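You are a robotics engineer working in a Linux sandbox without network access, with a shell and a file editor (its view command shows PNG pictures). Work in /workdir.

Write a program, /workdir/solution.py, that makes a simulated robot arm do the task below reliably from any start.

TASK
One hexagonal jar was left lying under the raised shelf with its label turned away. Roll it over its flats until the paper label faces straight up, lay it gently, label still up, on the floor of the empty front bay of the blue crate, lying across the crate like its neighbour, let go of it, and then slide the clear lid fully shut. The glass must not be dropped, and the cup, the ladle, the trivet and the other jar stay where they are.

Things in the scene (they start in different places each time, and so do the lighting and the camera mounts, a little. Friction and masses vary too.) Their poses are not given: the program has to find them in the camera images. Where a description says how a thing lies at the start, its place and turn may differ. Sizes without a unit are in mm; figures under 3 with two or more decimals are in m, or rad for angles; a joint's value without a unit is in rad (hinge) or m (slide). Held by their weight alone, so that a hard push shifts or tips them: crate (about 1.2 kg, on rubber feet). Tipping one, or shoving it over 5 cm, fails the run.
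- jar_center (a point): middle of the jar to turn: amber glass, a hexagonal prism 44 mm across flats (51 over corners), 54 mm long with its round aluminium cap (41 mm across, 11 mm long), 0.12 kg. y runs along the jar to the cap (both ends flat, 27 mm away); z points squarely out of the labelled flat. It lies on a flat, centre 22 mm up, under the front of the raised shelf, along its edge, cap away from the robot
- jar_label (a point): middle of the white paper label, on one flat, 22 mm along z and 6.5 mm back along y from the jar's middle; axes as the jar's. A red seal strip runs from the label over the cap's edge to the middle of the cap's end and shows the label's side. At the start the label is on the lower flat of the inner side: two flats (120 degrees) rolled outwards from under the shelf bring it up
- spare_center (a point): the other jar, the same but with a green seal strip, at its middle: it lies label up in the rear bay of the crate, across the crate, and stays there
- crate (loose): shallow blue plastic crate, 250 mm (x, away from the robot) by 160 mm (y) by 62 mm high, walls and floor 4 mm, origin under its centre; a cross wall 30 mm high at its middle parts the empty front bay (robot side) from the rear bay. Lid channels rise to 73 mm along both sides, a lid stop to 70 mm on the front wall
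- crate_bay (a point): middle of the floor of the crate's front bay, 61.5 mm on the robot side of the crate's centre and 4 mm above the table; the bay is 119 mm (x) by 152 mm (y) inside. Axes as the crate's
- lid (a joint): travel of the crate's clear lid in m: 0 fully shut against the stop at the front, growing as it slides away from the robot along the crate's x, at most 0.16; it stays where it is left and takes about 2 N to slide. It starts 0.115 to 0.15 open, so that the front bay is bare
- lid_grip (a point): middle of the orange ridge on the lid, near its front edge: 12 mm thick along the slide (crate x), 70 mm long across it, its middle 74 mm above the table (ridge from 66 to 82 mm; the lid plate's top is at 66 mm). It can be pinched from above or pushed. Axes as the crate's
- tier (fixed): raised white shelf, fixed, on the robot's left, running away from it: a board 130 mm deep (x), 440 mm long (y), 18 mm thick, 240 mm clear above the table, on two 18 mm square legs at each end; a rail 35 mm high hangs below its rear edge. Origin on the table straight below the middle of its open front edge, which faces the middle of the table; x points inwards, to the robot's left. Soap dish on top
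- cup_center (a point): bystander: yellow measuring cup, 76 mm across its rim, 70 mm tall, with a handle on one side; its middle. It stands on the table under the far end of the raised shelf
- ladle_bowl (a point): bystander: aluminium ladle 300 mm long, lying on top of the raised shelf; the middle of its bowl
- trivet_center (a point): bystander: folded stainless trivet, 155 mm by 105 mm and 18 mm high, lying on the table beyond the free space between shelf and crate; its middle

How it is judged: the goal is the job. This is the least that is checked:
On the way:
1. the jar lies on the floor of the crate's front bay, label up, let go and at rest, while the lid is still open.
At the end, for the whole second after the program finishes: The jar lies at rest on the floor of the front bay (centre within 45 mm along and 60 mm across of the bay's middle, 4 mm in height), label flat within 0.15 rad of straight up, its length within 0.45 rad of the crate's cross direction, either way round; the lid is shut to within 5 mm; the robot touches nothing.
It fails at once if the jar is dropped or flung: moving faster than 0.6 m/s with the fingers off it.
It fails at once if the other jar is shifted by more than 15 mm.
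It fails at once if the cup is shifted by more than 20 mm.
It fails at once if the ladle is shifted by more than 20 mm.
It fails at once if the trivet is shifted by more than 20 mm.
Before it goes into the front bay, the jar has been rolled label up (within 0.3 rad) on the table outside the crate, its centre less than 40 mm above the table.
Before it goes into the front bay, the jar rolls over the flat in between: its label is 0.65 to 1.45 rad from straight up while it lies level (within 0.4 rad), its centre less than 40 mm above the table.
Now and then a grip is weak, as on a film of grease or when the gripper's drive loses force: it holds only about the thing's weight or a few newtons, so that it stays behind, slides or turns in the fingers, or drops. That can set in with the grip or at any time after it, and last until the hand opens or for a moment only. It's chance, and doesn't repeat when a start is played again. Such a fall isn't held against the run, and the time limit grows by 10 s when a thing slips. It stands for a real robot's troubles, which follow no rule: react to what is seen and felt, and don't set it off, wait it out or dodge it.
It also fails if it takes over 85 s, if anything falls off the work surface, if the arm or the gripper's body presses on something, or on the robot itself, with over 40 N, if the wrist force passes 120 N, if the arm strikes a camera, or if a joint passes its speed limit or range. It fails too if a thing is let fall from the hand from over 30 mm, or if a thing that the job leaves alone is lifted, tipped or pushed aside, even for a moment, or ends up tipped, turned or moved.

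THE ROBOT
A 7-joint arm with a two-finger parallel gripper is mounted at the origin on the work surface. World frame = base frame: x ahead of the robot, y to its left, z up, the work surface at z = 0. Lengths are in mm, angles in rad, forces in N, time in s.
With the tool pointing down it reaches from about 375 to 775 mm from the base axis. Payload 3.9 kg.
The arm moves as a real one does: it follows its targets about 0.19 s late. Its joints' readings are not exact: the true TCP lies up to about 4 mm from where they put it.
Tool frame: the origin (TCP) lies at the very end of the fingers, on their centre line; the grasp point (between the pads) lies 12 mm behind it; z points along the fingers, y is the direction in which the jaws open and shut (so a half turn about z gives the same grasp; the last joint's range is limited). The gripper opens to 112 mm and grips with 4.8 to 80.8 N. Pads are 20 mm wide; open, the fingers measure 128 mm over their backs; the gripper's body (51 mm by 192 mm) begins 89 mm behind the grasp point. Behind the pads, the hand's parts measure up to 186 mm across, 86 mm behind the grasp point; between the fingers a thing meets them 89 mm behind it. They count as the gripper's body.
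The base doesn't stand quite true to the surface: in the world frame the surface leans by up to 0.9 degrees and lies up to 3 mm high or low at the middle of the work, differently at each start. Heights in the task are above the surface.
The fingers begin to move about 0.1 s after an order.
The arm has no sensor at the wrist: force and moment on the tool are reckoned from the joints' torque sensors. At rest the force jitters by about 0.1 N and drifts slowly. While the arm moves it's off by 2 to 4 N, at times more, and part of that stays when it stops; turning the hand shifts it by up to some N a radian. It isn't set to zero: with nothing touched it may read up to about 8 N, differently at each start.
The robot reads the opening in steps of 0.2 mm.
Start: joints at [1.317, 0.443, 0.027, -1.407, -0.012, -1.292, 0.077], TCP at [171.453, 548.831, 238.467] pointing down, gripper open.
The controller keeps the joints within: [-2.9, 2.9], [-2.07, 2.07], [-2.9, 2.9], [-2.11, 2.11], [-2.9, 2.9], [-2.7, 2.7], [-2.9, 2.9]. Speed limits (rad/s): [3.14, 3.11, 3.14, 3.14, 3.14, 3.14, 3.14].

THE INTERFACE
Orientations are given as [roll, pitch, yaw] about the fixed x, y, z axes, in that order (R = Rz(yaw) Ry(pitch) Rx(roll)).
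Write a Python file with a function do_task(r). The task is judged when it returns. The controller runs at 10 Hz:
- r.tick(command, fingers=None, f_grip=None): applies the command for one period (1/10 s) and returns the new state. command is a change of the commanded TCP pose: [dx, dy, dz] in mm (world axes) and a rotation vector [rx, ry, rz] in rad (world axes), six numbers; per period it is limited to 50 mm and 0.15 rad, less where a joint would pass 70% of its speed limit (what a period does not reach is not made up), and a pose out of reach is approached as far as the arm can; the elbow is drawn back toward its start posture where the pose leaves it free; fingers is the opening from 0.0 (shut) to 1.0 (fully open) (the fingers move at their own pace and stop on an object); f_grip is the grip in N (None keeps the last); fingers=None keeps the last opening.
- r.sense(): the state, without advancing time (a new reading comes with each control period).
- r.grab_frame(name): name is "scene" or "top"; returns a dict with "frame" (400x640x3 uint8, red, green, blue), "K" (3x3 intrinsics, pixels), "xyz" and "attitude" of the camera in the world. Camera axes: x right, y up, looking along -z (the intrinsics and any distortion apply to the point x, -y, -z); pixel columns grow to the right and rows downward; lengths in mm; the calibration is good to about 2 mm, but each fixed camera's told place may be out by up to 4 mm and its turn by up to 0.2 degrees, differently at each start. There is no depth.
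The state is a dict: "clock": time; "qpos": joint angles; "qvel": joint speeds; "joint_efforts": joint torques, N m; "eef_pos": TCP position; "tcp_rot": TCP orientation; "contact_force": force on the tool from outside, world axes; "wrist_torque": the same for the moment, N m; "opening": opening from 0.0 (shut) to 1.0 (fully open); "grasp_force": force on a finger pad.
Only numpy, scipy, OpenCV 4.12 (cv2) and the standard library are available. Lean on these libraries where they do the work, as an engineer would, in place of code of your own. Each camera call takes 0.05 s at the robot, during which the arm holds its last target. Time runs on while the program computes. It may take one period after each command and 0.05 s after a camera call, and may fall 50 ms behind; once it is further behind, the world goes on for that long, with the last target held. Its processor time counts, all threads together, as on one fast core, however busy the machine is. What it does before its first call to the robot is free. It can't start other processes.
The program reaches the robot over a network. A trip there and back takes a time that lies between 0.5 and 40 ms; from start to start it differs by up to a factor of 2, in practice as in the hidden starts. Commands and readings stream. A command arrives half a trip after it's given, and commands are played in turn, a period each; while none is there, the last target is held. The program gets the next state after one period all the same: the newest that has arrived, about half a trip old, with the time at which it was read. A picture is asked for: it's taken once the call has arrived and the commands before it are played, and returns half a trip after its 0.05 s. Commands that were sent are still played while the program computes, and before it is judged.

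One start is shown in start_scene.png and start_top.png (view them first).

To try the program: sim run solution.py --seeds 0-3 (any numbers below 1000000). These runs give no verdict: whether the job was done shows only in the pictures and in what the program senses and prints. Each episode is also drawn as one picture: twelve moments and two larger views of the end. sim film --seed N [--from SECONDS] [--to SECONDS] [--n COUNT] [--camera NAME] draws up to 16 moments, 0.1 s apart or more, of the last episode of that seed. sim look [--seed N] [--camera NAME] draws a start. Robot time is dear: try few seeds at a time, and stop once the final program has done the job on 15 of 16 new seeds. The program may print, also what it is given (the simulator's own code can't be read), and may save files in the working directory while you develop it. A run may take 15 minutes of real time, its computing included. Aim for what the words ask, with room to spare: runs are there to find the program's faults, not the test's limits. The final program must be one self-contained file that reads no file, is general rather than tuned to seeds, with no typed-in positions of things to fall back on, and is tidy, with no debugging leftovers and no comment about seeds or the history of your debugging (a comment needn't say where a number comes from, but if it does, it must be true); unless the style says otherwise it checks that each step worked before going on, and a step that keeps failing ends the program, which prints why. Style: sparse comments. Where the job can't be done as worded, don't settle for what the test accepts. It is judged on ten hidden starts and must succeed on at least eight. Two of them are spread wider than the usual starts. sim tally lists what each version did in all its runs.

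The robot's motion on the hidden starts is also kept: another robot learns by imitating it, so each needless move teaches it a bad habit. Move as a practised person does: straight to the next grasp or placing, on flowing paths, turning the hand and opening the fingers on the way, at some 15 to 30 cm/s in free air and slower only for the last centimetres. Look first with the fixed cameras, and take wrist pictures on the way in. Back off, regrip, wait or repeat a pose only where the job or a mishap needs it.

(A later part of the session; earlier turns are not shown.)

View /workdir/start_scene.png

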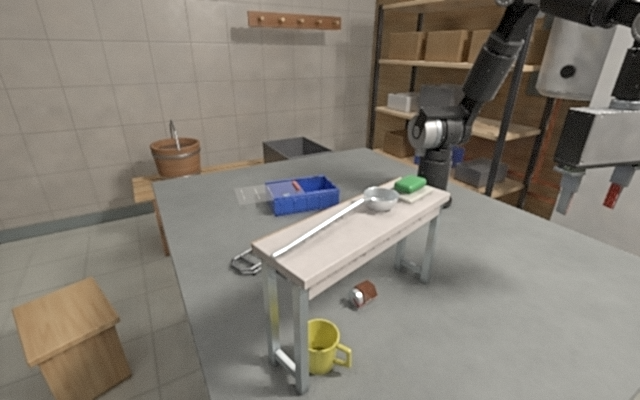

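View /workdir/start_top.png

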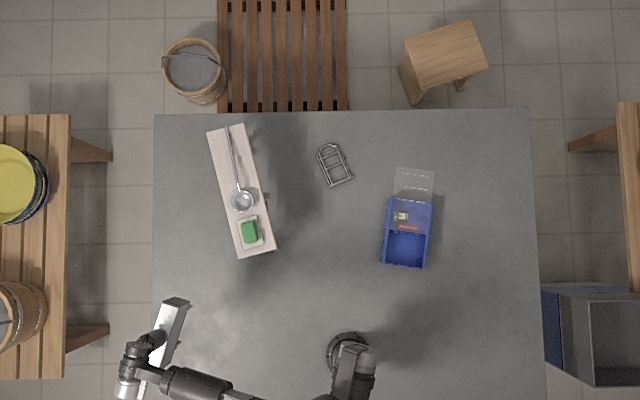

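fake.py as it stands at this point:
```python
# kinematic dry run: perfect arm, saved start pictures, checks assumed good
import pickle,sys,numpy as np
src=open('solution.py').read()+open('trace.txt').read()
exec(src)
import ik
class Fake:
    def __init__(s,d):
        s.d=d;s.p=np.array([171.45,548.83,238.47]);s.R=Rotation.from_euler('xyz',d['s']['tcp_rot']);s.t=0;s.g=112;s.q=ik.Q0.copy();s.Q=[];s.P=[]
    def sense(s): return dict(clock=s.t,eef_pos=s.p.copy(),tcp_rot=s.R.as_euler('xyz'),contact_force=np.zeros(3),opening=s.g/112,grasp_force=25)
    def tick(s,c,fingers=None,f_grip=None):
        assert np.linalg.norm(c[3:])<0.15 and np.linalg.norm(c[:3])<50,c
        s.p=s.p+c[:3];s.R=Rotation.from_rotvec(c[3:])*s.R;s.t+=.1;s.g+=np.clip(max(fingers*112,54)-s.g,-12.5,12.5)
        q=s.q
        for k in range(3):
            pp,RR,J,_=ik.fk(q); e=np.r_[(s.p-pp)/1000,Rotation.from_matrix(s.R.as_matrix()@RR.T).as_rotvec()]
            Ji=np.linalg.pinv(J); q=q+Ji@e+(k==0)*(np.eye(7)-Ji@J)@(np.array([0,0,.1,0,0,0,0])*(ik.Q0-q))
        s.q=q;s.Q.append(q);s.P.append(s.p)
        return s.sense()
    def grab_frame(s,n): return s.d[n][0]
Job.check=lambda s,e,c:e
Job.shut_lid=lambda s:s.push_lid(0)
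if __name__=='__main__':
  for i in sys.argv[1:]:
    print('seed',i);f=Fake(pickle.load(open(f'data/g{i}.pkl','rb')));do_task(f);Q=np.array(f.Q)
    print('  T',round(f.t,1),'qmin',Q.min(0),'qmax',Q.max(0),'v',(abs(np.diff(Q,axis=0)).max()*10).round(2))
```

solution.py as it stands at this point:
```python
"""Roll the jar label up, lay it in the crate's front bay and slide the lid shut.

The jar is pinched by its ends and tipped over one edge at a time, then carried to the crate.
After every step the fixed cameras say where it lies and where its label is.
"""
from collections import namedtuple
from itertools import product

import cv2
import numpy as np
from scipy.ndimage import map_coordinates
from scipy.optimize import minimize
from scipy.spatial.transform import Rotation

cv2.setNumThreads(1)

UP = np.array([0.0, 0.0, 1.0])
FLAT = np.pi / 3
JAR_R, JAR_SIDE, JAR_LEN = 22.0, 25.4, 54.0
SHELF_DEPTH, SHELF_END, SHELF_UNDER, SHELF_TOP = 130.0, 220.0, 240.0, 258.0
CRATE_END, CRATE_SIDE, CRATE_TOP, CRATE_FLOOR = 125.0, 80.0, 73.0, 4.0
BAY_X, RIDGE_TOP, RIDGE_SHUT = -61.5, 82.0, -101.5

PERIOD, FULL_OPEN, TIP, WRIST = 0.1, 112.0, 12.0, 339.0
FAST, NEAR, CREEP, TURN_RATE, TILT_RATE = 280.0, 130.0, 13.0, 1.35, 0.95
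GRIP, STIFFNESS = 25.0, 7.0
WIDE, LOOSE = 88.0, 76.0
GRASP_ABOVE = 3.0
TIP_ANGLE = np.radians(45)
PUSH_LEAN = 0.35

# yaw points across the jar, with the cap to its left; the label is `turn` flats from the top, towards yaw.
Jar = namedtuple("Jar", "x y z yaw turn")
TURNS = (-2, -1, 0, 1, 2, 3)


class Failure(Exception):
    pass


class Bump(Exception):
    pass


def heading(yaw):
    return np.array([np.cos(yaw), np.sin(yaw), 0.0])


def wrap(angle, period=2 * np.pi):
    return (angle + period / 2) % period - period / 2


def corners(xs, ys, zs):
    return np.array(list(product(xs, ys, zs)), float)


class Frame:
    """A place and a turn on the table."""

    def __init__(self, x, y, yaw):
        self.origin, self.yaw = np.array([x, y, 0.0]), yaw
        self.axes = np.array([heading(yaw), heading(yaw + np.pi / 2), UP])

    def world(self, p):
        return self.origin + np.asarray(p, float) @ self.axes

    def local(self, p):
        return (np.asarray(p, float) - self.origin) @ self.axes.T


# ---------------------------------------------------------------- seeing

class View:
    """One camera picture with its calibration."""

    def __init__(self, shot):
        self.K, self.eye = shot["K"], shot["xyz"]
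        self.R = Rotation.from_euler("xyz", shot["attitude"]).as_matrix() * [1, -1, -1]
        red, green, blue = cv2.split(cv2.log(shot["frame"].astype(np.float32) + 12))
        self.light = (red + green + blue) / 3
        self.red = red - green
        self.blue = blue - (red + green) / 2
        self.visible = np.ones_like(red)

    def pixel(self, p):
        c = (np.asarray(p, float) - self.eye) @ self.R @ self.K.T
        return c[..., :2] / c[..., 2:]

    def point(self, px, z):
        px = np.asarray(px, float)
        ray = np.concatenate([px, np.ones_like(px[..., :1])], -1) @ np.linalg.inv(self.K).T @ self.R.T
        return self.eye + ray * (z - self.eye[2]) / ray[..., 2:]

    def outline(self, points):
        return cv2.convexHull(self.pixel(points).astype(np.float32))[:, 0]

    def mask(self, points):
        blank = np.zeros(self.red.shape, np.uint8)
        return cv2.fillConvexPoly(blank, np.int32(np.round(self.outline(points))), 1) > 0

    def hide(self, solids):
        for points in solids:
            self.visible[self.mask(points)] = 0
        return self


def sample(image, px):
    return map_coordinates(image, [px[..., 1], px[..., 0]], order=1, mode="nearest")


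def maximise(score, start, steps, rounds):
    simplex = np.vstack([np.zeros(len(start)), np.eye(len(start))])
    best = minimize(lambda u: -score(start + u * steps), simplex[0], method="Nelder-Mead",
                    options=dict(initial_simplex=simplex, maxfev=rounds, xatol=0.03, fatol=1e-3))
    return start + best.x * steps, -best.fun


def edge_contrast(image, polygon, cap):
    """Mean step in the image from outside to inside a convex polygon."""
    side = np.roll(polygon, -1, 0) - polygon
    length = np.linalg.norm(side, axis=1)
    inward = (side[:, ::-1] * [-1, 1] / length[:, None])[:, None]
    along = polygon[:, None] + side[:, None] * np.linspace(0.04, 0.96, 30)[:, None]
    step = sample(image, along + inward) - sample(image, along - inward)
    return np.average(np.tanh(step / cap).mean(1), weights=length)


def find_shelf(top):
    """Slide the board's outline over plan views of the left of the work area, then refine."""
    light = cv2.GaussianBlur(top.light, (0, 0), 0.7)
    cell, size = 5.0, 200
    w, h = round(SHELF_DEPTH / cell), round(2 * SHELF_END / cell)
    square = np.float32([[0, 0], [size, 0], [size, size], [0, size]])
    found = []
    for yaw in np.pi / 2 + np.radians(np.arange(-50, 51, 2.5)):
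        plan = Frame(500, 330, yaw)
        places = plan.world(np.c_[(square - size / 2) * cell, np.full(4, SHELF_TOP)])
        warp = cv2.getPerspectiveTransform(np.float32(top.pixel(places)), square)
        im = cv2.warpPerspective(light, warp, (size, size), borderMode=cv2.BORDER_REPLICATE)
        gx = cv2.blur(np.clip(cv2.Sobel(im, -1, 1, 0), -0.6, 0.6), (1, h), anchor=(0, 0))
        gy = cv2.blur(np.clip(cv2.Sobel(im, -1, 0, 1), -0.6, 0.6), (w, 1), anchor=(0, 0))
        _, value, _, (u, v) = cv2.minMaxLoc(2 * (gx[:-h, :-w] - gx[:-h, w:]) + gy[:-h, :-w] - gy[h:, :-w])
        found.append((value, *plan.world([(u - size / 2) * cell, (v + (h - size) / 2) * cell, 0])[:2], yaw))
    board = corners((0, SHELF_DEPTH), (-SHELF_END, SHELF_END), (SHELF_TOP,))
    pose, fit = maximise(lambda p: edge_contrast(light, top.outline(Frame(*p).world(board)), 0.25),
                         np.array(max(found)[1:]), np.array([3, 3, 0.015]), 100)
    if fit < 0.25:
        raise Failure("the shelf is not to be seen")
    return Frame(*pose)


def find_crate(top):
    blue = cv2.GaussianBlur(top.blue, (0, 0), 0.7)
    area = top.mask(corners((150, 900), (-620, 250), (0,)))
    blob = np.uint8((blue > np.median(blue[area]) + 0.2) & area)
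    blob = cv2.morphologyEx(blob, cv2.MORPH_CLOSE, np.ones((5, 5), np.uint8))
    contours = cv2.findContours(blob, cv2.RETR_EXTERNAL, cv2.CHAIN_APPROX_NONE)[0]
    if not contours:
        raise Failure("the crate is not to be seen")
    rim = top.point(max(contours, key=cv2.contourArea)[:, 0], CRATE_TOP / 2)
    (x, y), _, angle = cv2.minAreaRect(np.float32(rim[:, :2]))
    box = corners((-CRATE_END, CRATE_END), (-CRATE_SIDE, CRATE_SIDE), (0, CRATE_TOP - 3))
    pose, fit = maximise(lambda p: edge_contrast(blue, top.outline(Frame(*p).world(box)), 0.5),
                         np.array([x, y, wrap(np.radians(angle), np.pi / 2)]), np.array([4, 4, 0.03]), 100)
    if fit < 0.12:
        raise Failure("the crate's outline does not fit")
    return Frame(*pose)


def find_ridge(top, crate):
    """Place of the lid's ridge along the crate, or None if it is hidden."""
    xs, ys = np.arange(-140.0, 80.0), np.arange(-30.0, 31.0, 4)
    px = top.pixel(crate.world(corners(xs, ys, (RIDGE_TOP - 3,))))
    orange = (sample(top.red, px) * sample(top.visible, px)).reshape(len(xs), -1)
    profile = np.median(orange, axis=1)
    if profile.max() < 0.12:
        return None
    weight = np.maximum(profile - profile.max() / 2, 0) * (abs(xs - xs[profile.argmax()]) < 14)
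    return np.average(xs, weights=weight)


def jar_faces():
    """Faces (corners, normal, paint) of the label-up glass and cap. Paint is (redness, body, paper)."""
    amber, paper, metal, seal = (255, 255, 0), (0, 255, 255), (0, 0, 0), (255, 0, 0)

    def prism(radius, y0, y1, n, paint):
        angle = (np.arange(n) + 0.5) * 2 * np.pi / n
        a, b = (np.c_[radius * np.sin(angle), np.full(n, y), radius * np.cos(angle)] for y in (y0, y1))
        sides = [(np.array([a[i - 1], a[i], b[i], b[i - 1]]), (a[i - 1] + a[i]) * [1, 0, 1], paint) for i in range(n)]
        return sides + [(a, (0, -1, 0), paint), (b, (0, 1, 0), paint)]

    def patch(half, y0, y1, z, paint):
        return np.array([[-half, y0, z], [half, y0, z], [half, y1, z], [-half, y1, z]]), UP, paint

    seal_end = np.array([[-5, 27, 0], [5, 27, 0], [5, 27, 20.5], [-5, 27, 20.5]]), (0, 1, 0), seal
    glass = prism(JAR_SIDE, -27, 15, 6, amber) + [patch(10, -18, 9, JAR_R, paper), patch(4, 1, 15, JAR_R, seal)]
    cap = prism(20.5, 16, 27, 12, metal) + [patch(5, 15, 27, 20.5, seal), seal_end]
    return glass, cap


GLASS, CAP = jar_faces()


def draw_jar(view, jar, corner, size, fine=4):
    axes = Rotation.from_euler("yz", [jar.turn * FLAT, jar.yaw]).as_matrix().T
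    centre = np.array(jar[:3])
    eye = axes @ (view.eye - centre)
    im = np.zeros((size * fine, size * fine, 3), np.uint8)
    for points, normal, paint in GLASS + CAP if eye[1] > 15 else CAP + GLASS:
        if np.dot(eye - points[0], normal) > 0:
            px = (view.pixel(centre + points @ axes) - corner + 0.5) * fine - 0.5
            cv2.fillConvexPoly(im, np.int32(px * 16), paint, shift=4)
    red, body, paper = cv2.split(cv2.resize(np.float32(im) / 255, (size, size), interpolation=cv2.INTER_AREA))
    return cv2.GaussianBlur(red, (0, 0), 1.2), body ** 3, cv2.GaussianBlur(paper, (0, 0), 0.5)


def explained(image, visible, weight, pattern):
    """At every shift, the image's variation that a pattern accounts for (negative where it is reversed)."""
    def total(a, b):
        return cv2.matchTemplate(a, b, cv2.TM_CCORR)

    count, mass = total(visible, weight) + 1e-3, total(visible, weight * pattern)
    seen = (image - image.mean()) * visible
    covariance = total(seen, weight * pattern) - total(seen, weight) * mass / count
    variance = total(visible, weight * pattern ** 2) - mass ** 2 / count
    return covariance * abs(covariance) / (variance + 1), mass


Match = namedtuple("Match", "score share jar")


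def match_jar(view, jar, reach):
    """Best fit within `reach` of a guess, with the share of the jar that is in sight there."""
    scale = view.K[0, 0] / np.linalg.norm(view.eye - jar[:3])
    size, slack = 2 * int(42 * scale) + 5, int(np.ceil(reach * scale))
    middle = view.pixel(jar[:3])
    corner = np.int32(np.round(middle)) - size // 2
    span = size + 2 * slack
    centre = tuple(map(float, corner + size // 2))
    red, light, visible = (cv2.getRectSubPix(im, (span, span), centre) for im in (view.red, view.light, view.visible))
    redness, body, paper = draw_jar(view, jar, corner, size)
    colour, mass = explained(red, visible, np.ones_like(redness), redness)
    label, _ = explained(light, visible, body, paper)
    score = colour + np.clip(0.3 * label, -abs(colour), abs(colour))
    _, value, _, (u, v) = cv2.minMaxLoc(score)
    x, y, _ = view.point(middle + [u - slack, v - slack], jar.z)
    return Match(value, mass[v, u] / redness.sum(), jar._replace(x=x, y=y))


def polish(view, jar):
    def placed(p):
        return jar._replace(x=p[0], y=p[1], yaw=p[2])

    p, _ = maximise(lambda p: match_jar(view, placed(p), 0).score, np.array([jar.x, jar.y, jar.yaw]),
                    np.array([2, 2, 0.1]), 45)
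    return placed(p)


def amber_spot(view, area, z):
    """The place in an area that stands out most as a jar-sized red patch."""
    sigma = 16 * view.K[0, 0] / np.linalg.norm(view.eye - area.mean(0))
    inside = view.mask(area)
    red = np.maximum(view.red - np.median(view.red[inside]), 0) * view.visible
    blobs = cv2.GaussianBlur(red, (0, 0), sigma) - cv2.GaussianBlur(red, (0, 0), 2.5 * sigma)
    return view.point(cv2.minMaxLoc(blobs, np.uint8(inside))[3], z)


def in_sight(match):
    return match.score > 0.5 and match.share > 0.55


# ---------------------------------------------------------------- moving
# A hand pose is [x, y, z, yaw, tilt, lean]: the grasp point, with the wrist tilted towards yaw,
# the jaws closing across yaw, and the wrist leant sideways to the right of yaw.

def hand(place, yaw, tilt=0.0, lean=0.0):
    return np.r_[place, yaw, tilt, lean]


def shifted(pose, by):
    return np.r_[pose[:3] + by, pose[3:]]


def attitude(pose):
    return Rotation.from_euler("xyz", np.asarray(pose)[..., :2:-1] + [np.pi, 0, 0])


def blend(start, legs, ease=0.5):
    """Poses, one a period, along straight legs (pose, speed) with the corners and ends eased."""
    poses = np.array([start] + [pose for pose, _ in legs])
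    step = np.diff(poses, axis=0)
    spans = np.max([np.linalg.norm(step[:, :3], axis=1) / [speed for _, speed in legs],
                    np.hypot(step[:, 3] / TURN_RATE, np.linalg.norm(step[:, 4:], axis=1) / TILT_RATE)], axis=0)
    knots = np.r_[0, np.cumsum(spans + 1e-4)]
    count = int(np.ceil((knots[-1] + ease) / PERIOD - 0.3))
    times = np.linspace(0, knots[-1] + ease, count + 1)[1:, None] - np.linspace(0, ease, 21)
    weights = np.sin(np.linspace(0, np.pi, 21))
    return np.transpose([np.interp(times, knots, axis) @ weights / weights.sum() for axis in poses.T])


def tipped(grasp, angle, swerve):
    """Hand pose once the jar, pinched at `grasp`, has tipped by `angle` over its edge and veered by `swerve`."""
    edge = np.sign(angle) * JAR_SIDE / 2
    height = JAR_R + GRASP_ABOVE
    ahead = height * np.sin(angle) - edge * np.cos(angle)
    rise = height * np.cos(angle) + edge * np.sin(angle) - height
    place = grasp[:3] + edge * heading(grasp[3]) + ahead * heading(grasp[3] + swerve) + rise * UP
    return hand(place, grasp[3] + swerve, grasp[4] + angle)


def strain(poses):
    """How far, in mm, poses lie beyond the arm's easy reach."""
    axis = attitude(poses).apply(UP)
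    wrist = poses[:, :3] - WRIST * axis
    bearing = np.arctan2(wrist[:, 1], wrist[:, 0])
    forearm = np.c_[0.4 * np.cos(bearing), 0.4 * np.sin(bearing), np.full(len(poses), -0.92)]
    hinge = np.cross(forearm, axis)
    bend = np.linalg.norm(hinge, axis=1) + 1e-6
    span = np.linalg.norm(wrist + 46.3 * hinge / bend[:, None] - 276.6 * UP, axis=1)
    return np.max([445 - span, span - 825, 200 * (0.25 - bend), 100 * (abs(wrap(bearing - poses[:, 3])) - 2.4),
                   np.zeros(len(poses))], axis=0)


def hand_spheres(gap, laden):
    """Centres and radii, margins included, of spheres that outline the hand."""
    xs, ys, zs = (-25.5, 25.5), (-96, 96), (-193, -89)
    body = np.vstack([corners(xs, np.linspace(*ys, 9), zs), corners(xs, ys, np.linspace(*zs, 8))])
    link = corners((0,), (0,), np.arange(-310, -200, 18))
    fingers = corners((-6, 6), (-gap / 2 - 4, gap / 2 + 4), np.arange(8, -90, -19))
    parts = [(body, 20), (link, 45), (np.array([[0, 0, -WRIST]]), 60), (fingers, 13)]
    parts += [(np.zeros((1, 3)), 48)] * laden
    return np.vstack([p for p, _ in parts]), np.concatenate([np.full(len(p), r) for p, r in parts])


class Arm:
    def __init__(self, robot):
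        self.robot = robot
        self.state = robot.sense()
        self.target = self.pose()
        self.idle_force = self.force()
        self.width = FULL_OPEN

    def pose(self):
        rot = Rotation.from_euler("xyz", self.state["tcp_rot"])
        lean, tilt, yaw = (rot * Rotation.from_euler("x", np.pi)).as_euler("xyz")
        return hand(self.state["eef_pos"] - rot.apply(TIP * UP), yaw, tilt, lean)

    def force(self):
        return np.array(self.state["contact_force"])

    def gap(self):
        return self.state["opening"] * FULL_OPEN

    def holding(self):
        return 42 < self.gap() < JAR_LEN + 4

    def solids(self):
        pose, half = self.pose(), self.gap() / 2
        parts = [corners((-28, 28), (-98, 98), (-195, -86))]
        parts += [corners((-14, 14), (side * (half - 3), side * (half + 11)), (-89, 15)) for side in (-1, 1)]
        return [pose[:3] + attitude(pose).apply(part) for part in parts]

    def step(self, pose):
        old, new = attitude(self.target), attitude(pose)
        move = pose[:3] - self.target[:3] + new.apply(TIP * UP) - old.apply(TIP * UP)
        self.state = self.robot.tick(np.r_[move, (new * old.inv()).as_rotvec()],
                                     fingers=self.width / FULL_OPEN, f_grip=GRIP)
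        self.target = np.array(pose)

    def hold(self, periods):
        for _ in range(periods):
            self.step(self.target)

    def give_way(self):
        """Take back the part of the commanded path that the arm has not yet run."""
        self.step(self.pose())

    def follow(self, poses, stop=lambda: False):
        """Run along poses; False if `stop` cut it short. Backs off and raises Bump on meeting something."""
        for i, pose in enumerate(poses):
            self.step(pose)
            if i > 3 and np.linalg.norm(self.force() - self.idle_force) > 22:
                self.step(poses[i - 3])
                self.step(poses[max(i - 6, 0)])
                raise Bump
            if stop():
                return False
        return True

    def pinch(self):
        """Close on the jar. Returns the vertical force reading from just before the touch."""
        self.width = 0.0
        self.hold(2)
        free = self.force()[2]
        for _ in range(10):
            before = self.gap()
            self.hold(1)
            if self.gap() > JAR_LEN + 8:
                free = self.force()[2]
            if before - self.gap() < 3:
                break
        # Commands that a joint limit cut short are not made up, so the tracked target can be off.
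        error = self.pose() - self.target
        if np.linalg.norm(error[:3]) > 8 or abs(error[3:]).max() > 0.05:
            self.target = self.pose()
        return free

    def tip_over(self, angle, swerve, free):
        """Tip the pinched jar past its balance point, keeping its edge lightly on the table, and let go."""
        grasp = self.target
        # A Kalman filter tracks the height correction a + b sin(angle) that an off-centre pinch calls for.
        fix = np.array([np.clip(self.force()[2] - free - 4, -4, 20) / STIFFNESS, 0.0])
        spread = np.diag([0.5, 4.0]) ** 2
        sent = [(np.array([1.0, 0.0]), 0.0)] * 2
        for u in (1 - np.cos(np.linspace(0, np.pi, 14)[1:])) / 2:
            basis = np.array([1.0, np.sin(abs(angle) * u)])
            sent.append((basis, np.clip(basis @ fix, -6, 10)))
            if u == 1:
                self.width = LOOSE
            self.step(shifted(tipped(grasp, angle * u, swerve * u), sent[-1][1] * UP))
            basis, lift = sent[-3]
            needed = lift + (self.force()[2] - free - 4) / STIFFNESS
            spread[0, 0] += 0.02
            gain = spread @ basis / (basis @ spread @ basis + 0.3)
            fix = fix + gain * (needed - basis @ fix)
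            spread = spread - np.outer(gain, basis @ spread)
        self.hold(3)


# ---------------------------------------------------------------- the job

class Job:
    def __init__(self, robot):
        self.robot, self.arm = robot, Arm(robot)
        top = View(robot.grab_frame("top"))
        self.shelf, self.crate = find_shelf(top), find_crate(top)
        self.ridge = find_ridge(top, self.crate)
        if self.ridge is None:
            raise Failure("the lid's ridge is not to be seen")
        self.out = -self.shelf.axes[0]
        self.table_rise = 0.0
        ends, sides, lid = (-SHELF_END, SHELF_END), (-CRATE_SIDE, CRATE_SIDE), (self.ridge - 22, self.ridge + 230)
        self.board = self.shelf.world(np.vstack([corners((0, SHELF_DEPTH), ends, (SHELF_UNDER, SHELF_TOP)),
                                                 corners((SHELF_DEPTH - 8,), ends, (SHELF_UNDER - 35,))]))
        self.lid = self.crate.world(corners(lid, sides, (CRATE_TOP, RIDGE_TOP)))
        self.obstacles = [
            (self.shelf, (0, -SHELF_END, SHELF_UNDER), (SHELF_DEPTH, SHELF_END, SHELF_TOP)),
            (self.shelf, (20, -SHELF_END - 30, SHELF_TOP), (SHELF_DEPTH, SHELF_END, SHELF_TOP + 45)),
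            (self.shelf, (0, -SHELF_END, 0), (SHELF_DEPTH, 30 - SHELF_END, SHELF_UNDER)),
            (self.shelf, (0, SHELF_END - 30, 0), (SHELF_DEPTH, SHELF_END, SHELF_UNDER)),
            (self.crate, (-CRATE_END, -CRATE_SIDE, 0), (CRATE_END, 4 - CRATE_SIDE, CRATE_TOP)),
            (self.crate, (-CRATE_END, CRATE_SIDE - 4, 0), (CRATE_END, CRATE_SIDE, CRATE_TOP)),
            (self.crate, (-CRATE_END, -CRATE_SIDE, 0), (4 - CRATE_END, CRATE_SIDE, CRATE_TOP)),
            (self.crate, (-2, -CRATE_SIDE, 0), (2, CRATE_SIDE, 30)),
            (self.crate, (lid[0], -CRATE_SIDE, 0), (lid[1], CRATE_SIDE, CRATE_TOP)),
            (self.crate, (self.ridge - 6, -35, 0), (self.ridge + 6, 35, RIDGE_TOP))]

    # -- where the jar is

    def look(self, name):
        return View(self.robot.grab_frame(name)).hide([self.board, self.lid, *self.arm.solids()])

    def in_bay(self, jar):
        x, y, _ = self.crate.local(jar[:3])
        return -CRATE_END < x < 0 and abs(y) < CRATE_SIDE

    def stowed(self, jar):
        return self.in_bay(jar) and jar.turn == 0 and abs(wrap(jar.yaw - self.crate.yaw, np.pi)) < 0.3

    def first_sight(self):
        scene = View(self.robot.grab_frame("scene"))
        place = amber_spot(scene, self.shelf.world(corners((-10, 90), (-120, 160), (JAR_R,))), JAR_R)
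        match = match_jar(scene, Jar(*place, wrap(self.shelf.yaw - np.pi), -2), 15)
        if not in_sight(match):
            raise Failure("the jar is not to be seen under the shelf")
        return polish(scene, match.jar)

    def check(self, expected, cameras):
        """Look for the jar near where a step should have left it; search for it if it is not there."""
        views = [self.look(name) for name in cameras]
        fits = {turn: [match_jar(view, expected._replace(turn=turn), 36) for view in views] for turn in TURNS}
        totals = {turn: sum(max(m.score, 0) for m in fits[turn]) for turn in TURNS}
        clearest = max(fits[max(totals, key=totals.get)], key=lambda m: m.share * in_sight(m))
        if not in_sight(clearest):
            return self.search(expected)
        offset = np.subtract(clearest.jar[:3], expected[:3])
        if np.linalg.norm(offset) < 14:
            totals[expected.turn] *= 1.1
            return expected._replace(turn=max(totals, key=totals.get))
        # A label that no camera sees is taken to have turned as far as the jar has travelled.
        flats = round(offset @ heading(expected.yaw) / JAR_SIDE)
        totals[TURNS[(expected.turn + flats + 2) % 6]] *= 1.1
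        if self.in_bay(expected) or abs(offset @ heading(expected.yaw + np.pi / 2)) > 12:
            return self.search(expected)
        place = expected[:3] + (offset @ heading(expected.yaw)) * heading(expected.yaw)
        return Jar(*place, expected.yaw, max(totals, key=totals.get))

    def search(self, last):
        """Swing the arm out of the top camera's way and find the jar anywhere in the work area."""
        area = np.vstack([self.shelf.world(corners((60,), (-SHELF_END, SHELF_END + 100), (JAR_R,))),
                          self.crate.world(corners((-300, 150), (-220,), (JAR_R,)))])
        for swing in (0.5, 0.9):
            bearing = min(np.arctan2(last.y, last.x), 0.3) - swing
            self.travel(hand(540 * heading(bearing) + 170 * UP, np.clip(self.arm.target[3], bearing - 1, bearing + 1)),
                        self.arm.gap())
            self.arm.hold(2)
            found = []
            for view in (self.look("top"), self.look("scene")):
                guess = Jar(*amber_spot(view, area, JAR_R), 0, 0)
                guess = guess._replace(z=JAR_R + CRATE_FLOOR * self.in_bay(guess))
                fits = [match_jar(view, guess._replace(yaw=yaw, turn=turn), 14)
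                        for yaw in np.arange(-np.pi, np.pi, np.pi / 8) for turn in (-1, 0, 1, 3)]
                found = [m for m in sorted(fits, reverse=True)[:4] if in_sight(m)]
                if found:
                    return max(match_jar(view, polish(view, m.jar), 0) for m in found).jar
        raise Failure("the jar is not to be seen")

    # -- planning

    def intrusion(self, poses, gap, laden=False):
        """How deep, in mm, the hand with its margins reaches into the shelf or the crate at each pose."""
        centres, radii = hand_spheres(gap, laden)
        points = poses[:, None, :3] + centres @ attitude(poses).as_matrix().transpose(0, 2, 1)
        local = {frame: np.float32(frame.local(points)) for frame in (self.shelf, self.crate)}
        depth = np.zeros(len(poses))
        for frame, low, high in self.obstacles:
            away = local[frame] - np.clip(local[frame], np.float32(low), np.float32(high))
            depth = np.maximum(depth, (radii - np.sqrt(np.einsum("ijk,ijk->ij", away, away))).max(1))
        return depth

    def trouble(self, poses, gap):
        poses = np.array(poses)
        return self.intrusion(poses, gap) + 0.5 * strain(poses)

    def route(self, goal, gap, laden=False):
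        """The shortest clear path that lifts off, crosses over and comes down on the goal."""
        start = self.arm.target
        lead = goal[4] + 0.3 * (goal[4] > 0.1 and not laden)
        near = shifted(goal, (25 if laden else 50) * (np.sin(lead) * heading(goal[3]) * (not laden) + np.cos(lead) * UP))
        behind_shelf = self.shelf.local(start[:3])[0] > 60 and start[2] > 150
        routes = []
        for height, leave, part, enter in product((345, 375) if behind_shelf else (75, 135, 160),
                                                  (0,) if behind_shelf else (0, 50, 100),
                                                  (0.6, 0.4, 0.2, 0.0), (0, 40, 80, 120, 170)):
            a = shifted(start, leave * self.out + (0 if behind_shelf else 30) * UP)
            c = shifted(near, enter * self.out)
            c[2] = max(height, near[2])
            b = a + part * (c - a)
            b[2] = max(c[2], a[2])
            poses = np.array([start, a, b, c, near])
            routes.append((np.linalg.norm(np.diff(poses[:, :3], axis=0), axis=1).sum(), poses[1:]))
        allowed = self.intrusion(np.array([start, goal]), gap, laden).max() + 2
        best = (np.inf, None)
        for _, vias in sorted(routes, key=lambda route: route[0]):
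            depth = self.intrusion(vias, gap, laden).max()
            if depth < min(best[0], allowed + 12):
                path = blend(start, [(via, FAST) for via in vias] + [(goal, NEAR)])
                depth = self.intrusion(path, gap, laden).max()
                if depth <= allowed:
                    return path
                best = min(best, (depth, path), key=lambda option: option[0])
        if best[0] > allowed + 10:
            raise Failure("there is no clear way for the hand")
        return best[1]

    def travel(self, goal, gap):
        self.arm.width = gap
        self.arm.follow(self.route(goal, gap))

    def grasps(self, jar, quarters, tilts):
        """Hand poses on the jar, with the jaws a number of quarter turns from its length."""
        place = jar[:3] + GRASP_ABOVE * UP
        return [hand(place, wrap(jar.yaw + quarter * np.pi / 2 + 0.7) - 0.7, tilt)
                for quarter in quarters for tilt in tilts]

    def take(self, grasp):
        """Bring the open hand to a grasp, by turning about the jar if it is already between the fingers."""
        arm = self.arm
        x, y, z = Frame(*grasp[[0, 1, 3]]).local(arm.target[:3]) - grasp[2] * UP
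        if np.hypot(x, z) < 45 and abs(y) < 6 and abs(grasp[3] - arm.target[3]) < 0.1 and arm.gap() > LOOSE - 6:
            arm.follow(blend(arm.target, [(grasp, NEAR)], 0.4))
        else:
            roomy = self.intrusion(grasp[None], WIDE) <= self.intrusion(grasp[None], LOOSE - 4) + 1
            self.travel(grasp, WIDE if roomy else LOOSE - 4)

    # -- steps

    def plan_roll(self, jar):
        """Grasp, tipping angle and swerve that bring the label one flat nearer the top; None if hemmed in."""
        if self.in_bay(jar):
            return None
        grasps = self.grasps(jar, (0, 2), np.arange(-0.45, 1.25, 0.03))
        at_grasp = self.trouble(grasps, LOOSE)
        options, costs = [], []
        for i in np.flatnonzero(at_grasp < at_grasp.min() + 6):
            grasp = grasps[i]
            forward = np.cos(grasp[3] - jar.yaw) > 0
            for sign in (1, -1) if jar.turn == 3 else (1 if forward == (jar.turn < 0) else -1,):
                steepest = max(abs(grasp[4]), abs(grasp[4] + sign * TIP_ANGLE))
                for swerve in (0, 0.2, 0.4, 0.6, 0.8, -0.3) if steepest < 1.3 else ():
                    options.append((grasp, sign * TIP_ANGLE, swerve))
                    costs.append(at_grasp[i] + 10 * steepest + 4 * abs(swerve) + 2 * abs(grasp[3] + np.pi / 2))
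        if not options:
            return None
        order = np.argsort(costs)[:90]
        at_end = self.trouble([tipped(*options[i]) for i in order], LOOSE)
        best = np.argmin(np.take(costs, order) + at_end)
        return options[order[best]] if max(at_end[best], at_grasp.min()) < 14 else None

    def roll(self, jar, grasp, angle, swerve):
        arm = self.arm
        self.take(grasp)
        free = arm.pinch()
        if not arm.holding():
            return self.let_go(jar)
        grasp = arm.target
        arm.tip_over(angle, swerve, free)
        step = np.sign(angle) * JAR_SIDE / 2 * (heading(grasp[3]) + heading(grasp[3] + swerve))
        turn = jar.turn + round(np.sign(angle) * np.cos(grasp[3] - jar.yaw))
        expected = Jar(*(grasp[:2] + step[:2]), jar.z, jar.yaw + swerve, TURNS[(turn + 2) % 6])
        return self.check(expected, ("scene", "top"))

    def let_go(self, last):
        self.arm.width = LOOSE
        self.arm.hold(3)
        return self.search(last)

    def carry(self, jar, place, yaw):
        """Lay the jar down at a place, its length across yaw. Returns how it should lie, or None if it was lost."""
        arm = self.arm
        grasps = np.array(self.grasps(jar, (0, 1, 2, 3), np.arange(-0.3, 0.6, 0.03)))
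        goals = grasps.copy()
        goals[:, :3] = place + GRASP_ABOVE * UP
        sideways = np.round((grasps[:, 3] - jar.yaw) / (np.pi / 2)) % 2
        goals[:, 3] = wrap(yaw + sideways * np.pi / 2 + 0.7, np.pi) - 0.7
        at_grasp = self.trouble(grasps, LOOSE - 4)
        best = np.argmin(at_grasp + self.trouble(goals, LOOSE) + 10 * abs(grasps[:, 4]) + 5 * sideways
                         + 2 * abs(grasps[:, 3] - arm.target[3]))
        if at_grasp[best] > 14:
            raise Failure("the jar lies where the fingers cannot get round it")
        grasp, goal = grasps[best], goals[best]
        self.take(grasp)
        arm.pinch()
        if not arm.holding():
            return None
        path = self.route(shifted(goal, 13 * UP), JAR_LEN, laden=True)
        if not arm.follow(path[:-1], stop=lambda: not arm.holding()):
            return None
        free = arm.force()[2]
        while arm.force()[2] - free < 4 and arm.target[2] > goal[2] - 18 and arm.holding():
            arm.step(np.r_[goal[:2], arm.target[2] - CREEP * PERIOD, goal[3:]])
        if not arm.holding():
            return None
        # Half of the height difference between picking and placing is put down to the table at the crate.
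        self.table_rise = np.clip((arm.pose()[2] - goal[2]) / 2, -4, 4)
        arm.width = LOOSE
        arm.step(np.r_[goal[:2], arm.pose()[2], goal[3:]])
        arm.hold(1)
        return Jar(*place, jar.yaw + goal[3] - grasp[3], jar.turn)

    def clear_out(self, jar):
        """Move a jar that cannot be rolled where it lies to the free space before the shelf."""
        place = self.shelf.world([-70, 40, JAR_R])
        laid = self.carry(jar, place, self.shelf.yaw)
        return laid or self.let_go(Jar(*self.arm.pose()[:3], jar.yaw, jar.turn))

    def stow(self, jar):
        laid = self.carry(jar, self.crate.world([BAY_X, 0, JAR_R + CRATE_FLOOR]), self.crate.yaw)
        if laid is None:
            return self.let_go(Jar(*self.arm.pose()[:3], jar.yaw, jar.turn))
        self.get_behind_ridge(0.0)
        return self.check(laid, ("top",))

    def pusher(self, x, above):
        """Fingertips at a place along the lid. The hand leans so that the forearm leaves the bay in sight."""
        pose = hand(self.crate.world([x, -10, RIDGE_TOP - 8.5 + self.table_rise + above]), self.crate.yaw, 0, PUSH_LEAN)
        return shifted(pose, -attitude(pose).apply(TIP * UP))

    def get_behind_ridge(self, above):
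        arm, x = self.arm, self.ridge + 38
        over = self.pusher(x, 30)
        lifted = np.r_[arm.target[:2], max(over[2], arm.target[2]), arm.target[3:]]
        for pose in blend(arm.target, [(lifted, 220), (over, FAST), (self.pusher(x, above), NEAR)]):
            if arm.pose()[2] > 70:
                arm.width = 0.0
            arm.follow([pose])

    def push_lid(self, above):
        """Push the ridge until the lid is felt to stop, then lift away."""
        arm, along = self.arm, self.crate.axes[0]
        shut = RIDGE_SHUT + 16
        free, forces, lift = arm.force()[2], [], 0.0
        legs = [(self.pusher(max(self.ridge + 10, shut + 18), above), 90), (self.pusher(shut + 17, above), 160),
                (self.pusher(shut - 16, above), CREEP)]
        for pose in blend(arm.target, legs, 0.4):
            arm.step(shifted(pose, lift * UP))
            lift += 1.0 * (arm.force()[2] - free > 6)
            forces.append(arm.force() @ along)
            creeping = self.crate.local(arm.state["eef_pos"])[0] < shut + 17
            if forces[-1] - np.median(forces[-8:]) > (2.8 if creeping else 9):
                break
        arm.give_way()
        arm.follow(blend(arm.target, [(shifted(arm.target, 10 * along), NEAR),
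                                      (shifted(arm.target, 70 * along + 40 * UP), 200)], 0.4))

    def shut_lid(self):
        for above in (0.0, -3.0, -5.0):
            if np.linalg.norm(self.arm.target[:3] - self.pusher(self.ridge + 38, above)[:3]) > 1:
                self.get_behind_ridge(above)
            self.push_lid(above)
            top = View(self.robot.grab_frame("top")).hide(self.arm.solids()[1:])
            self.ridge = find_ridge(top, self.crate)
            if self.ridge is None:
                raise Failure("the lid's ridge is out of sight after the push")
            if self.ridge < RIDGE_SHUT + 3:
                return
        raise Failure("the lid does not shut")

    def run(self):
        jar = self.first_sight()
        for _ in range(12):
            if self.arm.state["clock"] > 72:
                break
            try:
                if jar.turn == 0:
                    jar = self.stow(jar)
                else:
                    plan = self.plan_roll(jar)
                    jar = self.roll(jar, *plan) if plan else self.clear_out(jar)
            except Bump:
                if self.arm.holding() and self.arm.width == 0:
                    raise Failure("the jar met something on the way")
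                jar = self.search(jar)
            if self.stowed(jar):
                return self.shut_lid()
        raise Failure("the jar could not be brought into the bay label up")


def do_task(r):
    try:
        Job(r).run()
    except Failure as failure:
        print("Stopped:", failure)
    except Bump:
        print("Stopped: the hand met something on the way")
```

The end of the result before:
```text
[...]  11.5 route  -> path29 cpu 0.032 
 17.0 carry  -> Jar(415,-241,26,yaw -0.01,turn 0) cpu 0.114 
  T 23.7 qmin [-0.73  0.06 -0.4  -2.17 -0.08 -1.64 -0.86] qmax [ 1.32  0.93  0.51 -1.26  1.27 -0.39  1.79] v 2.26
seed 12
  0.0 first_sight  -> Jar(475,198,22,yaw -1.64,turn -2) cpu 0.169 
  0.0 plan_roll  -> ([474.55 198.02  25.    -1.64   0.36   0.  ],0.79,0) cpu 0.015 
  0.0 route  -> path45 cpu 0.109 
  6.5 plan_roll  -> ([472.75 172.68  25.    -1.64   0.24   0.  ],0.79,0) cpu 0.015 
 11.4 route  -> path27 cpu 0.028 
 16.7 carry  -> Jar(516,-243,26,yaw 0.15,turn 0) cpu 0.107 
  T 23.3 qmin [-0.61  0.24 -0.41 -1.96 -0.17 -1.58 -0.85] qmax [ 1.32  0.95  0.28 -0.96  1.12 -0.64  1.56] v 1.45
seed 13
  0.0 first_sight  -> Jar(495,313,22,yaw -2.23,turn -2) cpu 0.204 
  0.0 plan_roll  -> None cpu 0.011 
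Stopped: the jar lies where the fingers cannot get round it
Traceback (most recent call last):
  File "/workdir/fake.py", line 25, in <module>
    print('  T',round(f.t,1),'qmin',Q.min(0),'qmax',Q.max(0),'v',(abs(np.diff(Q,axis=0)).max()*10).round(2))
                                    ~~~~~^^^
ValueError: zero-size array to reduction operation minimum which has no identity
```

```bash
cd /workdir; cat > t4.py <<'E'
from fake import *
f=Fake(pickle.load(open('data/g13.pkl','rb')));J=Job(f);jar=J.first_sight();print(J.shelf.local(jar[:3]))
g=np.array(J.grasps(jar,(0,),np.arange(0.2,0.8,0.05)));print(g[:,4],J.intrusion(g,76),strain(g),sep='\n')
sc=View(f.d['scene'][0]);im=cv2.resize(f.d['scene'][0]['frame'][:,:,::-1],None,fx=3,fy=3)
for fr,lo,hi in J.obstacles[:4]:
    cv2.polylines(im,[np.int32(sc.outline(fr.world(corners(*zip(lo,hi))))*3+1)],True,(0,255,0),1)
cv2.polylines(im,[np.int32(sc.outline(J.board)*3+1)],True,(0,0,255),1)
cv2.imwrite('z1.png',cv2.convertScaleAbs(im[400:1050,650:1600],alpha=1.6))
E
python3 t4.py
```

View /workdir/z1.png

```text
  0.0 first_sight  -> Jar(495,313,22,yaw -2.23,turn -2) cpu 0.220 
[19.43 78.62 22.  ]
[0.2  0.25 0.3  0.35 0.4  0.45 0.5  0.55 0.6  0.65 0.7  0.75 0.8 ]
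[22.09 12.91 11.76 12.1  12.9  12.74 12.54 12.73 12.91 12.18 12.86 12.04 12.91]
[34.42 33.16 31.84 30.45 29.01 27.52 25.96 24.36 22.7  21.01 19.49 31.47 42.37]
```

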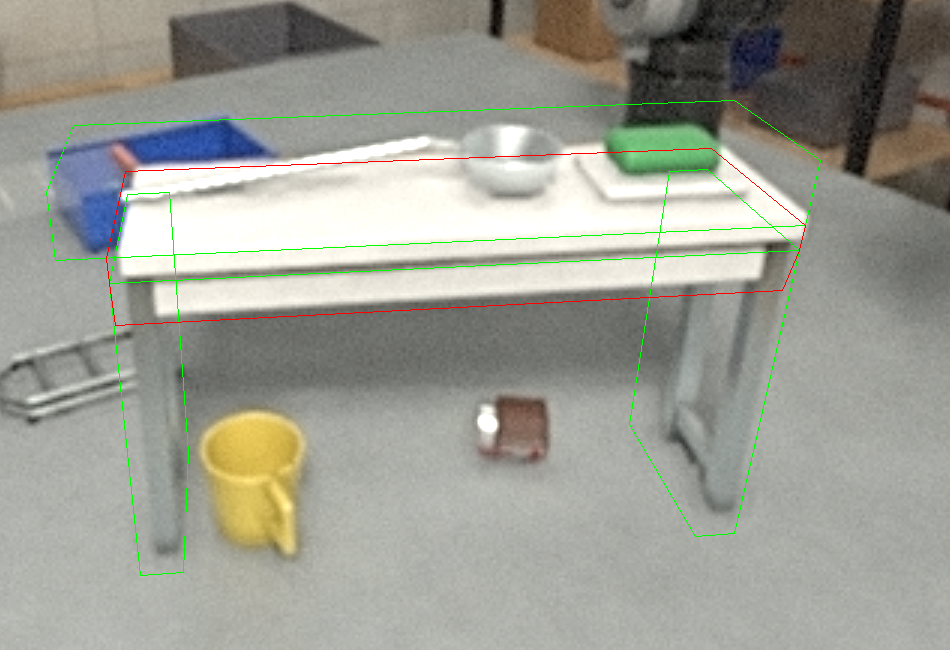

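```bash
cd /workdir; python3 - <<'E'
s=open('solution.py').read()
a=s.index('def strain(');b=s.index('def hand_spheres')
s=s[:a]+'''def strain(poses):
    """A cost, scaled like mm, for poses that fold or stretch the elbow, straighten the wrist or wind it up."""
    axis = attitude(poses).apply(UP)
    wrist = poses[:, :3] - WRIST * axis - SHOULDER * UP
    end = wrist
    for _ in range(2):
        span = np.linalg.norm(end, axis=1)
        bearing = np.arctan2(end[:, 1], end[:, 0])
        droop = np.arccos(np.clip((span ** 2 + FOREARM ** 2 - UPPER_ARM ** 2) / (2 * span * FOREARM), -1, 1))
        pitch = np.arcsin(end[:, 2] / span) - droop
        hinge = np.cross(np.c_[np.cos(pitch) * np.cos(bearing), np.cos(pitch) * np.sin(bearing), np.sin(pitch)], axis)
        bend = np.linalg.norm(hinge, axis=1) + 1e-6
        end = wrist + WRIST_OFFSET * hinge / bend[:, None]
    span = np.linalg.norm(end, axis=1)
    limits = [0.5 * (435 - span), 0.06 * (490 - span), 0.5 * (span - 825), 25 * (0.55 - bend),
              50 * (abs(wrap(bearing - poses[:, 3])) - 2.7)]
    return np.maximum(limits, 0).sum(0)


'''+s[b:]
s=s.replace("PERIOD, FULL_OPEN, TIP, WRIST = 0.1, 112.0, 12.0, 339.0\n","SHOULDER, UPPER_ARM, FOREARM, WRIST_OFFSET, WRIST, TIP = 276.6, 465.6, 386.9, 46.3, 339.0, 12.0\nPERIOD, FULL_OPEN = 0.1, 112.0\n")
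s=s.replace("+ 0.5 * strain(poses)","+ strain(poses)")
s=s.replace("(self.shelf, (0, -SHELF_END, 0), (SHELF_DEPTH, 30 - SHELF_END","(self.shelf, (3, -SHELF_END, 0), (SHELF_DEPTH, 24 - SHELF_END")
s=s.replace("(self.shelf, (0, SHELF_END - 30, 0)","(self.shelf, (3, SHELF_END - 24, 0)")
a=s.index('    def plan_roll(');b=s.index('    def roll(')
s=s[:a]+'''    def plan_roll(self, jar):
        """Grasp, tipping angle and swerve that bring the label one flat nearer the top; None if hemmed in."""
        if self.in_bay(jar):
            return None
        grasps = np.array([grasp for skew in (0, 0.1, 0.2)
                           for grasp in self.grasps(jar._replace(yaw=jar.yaw + skew), (0, 2), np.arange(-0.45, 1.25, 0.03))])
        forward = np.cos(grasps[:, 3] - jar.yaw) > 0
        angles = np.where(forward == (jar.turn < 0), TIP_ANGLE, -TIP_ANGLE)
        if jar.turn == 3:
            grasps, angles = np.vstack([grasps, grasps]), np.r_[angles, -angles]
        steepest = np.maximum(abs(grasps[:, 4]), abs(grasps[:, 4] + angles))
        possible = (steepest < 1.3) & (abs(grasps[:, 3] + 0.9) < 1.7)
        grasps, angles, steepest = grasps[possible], angles[possible], steepest[possible]
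        at_grasp = self.trouble(grasps, LOOSE)
        costs = at_grasp + 15 * steepest + 20 * abs(wrap(grasps[:, 3] - jar.yaw, np.pi))
        options = list(product(np.argsort(costs)[:10], (0, 0.2, 0.4, 0.6, 0.8, -0.3)))
        at_end = self.trouble([tipped(grasps[i], angles[i], swerve) for i, swerve in options], LOOSE)
        best = np.argmin(at_end + [costs[i] + 3 * abs(swerve) for i, swerve in options])
        i, swerve = options[best]
        return (grasps[i], angles[i], swerve) if max(at_grasp[i], at_end[best]) < 25 else None

'''+s[b:]
s=s.replace("jar.z, jar.yaw + swerve, TURNS","jar.z, jar.yaw + wrap(grasp[3] - jar.yaw, np.pi) + swerve, TURNS")
s=s.replace("wrap(jar.yaw + quarter * np.pi / 2 + 0.7) - 0.7","wrap(jar.yaw + quarter * np.pi / 2)")
s=s.replace("if at_grasp[best] > 14:","if at_grasp[best] > 20:")
open('solution.py','w').write(s)
E
python3 fake.py $(seq 0 15) | grep -v -e route -e carry -e first
```

```text
seed 0
  0.0 plan_roll  -> ([537.97 273.13  25.    -1.76   0.39   0.  ],0.79,0) cpu 0.010 
  6.2 plan_roll  -> ([533.31 248.16  25.    -1.76   0.27   0.  ],0.79,0) cpu 0.008 
  T 23.2 qmin [-0.62  0.32 -0.37 -1.89 -0.11 -1.58 -0.82] qmax [ 1.32  0.97  0.39 -1.26  1.33 -0.61  1.81] v 1.62
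seed 1
  0.0 plan_roll  -> ([568.27 349.08  25.    -1.33   0.36   0.  ],0.79,0) cpu 0.009 
  5.9 plan_roll  -> ([574.44 324.44  25.    -1.33   0.27   0.  ],0.79,0) cpu 0.009 
  T 23.5 qmin [-0.8   0.44 -0.25 -1.53 -0.16 -1.71 -1.03] qmax [ 1.32  1.09  0.29 -0.68  0.97 -0.92  1.55] v 1.37
seed 2
  0.0 plan_roll  -> ([533.22 331.6   25.    -1.6    0.39   0.  ],0.79,0) cpu 0.008 
  6.3 plan_roll  -> ([532.49 306.21  25.    -1.6    0.3    0.  ],0.79,0) cpu 0.011 
  T 23.3 qmin [-0.69  0.38 -0.33 -1.77 -0.14 -1.63 -0.9 ] qmax [ 1.32  0.99  0.38 -1.21  1.24 -0.68  1.72] v 1.41
seed 3
  0.0 plan_roll  -> ([541.27 350.54  25.    -1.76   0.39   0.  ],0.79,0) cpu 0.009 
  6.2 plan_roll  -> ([536.57 325.58  25.    -1.76   0.27   0.  ],0.79,0) cpu 0.008 
  T 23.2 qmin [-0.68  0.38 -0.34 -1.9  -0.11 -1.63 -0.73] qmax [ 1.32  0.99  0.52 -1.13  1.45 -0.52  1.96] v 1.93
seed 4
  0.0 plan_roll  -> ([659.32 258.9   25.    -1.67   0.36   0.  ],0.79,0) cpu 0.009 
  6.4 plan_roll  -> ([656.75 233.63  25.    -1.67   0.27   0.  ],0.79,0) cpu 0.008 
  T 23.4 qmin [-0.7   0.39 -0.26 -1.57 -0.08 -1.68 -0.7 ] qmax [ 1.32  1.07  0.35 -0.94  1.07 -0.86  1.74] v 1.15
seed 5
  0.0 plan_roll  -> ([541.16 255.82  25.    -2.     0.36   0.  ],0.79,0.20) cpu 0.008 
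  6.4 plan_roll  -> ([533.04 231.88  25.    -1.8    0.24   0.  ],0.79,0) cpu 0.008 
  T 23.2 qmin [-0.64  0.26 -0.39 -2.   -0.06 -1.53 -0.67] qmax [ 1.32  0.96  0.58 -1.34  1.29 -0.42  1.99] v 2.17
seed 6
  0.0 plan_roll  -> ([489.4  345.48  25.    -1.57   0.39   0.  ],0.79,0) cpu 0.008 
  6.1 plan_roll  -> ([489.52 320.08  25.    -1.57   0.3    0.  ],0.79,0) cpu 0.009 
  T 22.8 qmin [-0.55  0.36 -0.33 -1.86 -0.09 -1.63 -0.71] qmax [ 1.32  0.97  0.37 -1.21  1.28 -0.64  1.72] v 1.53
seed 7
  0.0 plan_roll  -> ([373.51 199.14  25.    -1.32   0.39   0.  ],0.79,0) cpu 0.009 
  6.3 plan_roll  -> ([379.81 174.53  25.    -1.32   0.27   0.  ],0.79,0) cpu 0.008 
  T 23.2 qmin [-0.86  0.16 -0.44 -2.06 -0.12 -1.66 -0.82] qmax [ 1.32  0.96  0.2  -1.25  0.92 -0.66  1.15] v 1.15
seed 8
  0.0 plan_roll  -> ([427.71 254.3   25.    -1.6    0.42   0.  ],0.79,0) cpu 0.008 
  6.3 plan_roll  -> ([426.87 228.91  25.    -1.6    0.3    0.  ],0.79,0.20) cpu 0.008 
  T 23.4 qmin [-0.74  0.12 -0.46 -2.06 -0.11 -1.57 -0.78] qmax [ 1.32  0.97  0.27 -1.03  1.25 -0.58  1.41] v 1.58
seed 9
  0.0 plan_roll  -> ([554.55 213.52  25.    -1.97   0.36   0.  ],0.79,0) cpu 0.008 
  6.4 plan_roll  -> ([544.72 190.1   25.    -1.97   0.27   0.  ],0.79,0) cpu 0.008 
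  T 23.6 qmin [-0.75  0.27 -0.4  -2.02 -0.18 -1.54 -1.03] qmax [ 1.32  0.94  0.51 -1.24  1.47 -0.48  1.92] v 2.08
seed 10
  0.0 plan_roll  -> ([488.92 157.72  25.    -1.7    0.39   0.  ],0.79,0) cpu 0.008 
  6.4 plan_roll  -> ([485.65 132.53  25.    -1.7    0.27   0.  ],0.79,0) cpu 0.008 
  T 23.3 qmin [-0.62  0.16 -0.47 -1.94 -0.15 -1.57 -0.92] qmax [ 1.32  0.96  0.26 -1.34  1.11 -0.67  1.53] v 1.35
seed 11
  0.0 plan_roll  -> ([374.52 348.02  25.    -1.55   0.36   0.  ],0.79,0.20) cpu 0.009 
  6.1 plan_roll  -> ([377.51 322.93  25.    -1.35   0.24   0.  ],0.79,0) cpu 0.008 
  T 23.2 qmin [-0.73  0.13 -0.36 -2.09 -0.09 -1.58 -0.86] qmax [ 1.32  0.93  0.37 -1.28  1.17 -0.49  1.8 ] v 1.86
seed 12
  0.0 plan_roll  -> ([474.55 198.02  25.    -1.64   0.36   0.  ],0.79,0) cpu 0.009 
  6.5 plan_roll  -> ([472.75 172.68  25.    -1.64   0.24   0.  ],0.79,0) cpu 0.008 
  T 23.3 qmin [-0.61  0.24 -0.41 -1.96 -0.17 -1.58 -0.85] qmax [ 1.32  0.95  0.28 -0.96  1.12 -0.64  1.56] v 1.45
seed 13
  0.0 plan_roll  -> ([494.74 312.52  25.    -2.03   0.3    0.  ],0.79,0.40) cpu 0.009 
  6.4 plan_roll  -> ([488.48 288.43  25.    -1.63   0.21   0.  ],0.79,0) cpu 0.009 
  T 23.9 qmin [-0.64  0.24 -0.38 -2.09 -0.12 -1.53 -0.76] qmax [ 1.32  1.06  0.84 -0.73  1.15 -0.28  2.31] v 2.37
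seed 14
  0.0 plan_roll  -> ([489.72 327.53  25.    -1.59   0.42   0.  ],0.79,0) cpu 0.008 
  6.1 plan_roll  -> ([489.31 302.13  25.    -1.59   0.3    0.  ],0.79,0) cpu 0.009 
  T 22.8 qmin [-0.47  0.32 -0.35 -1.88 -0.1  -1.63 -0.6 ] qmax [ 1.32  0.99  0.34 -1.02  1.29 -0.64  1.7 ] v 1.47
seed 15
  0.0 plan_roll  -> ([501.89 245.84  25.    -1.92   0.42   0.  ],0.79,0.20) cpu 0.008 
  6.4 plan_roll  -> ([495.57 221.37  25.    -1.72   0.33   0.  ],0.79,0) cpu 0.009 
  T 23.3 qmin [-0.79  0.17 -0.4  -2.03 -0.2  -1.58 -1.05] qmax [ 1.32  0.98  0.39 -1.21  1.28 -0.48  1.84] v 1.94
```

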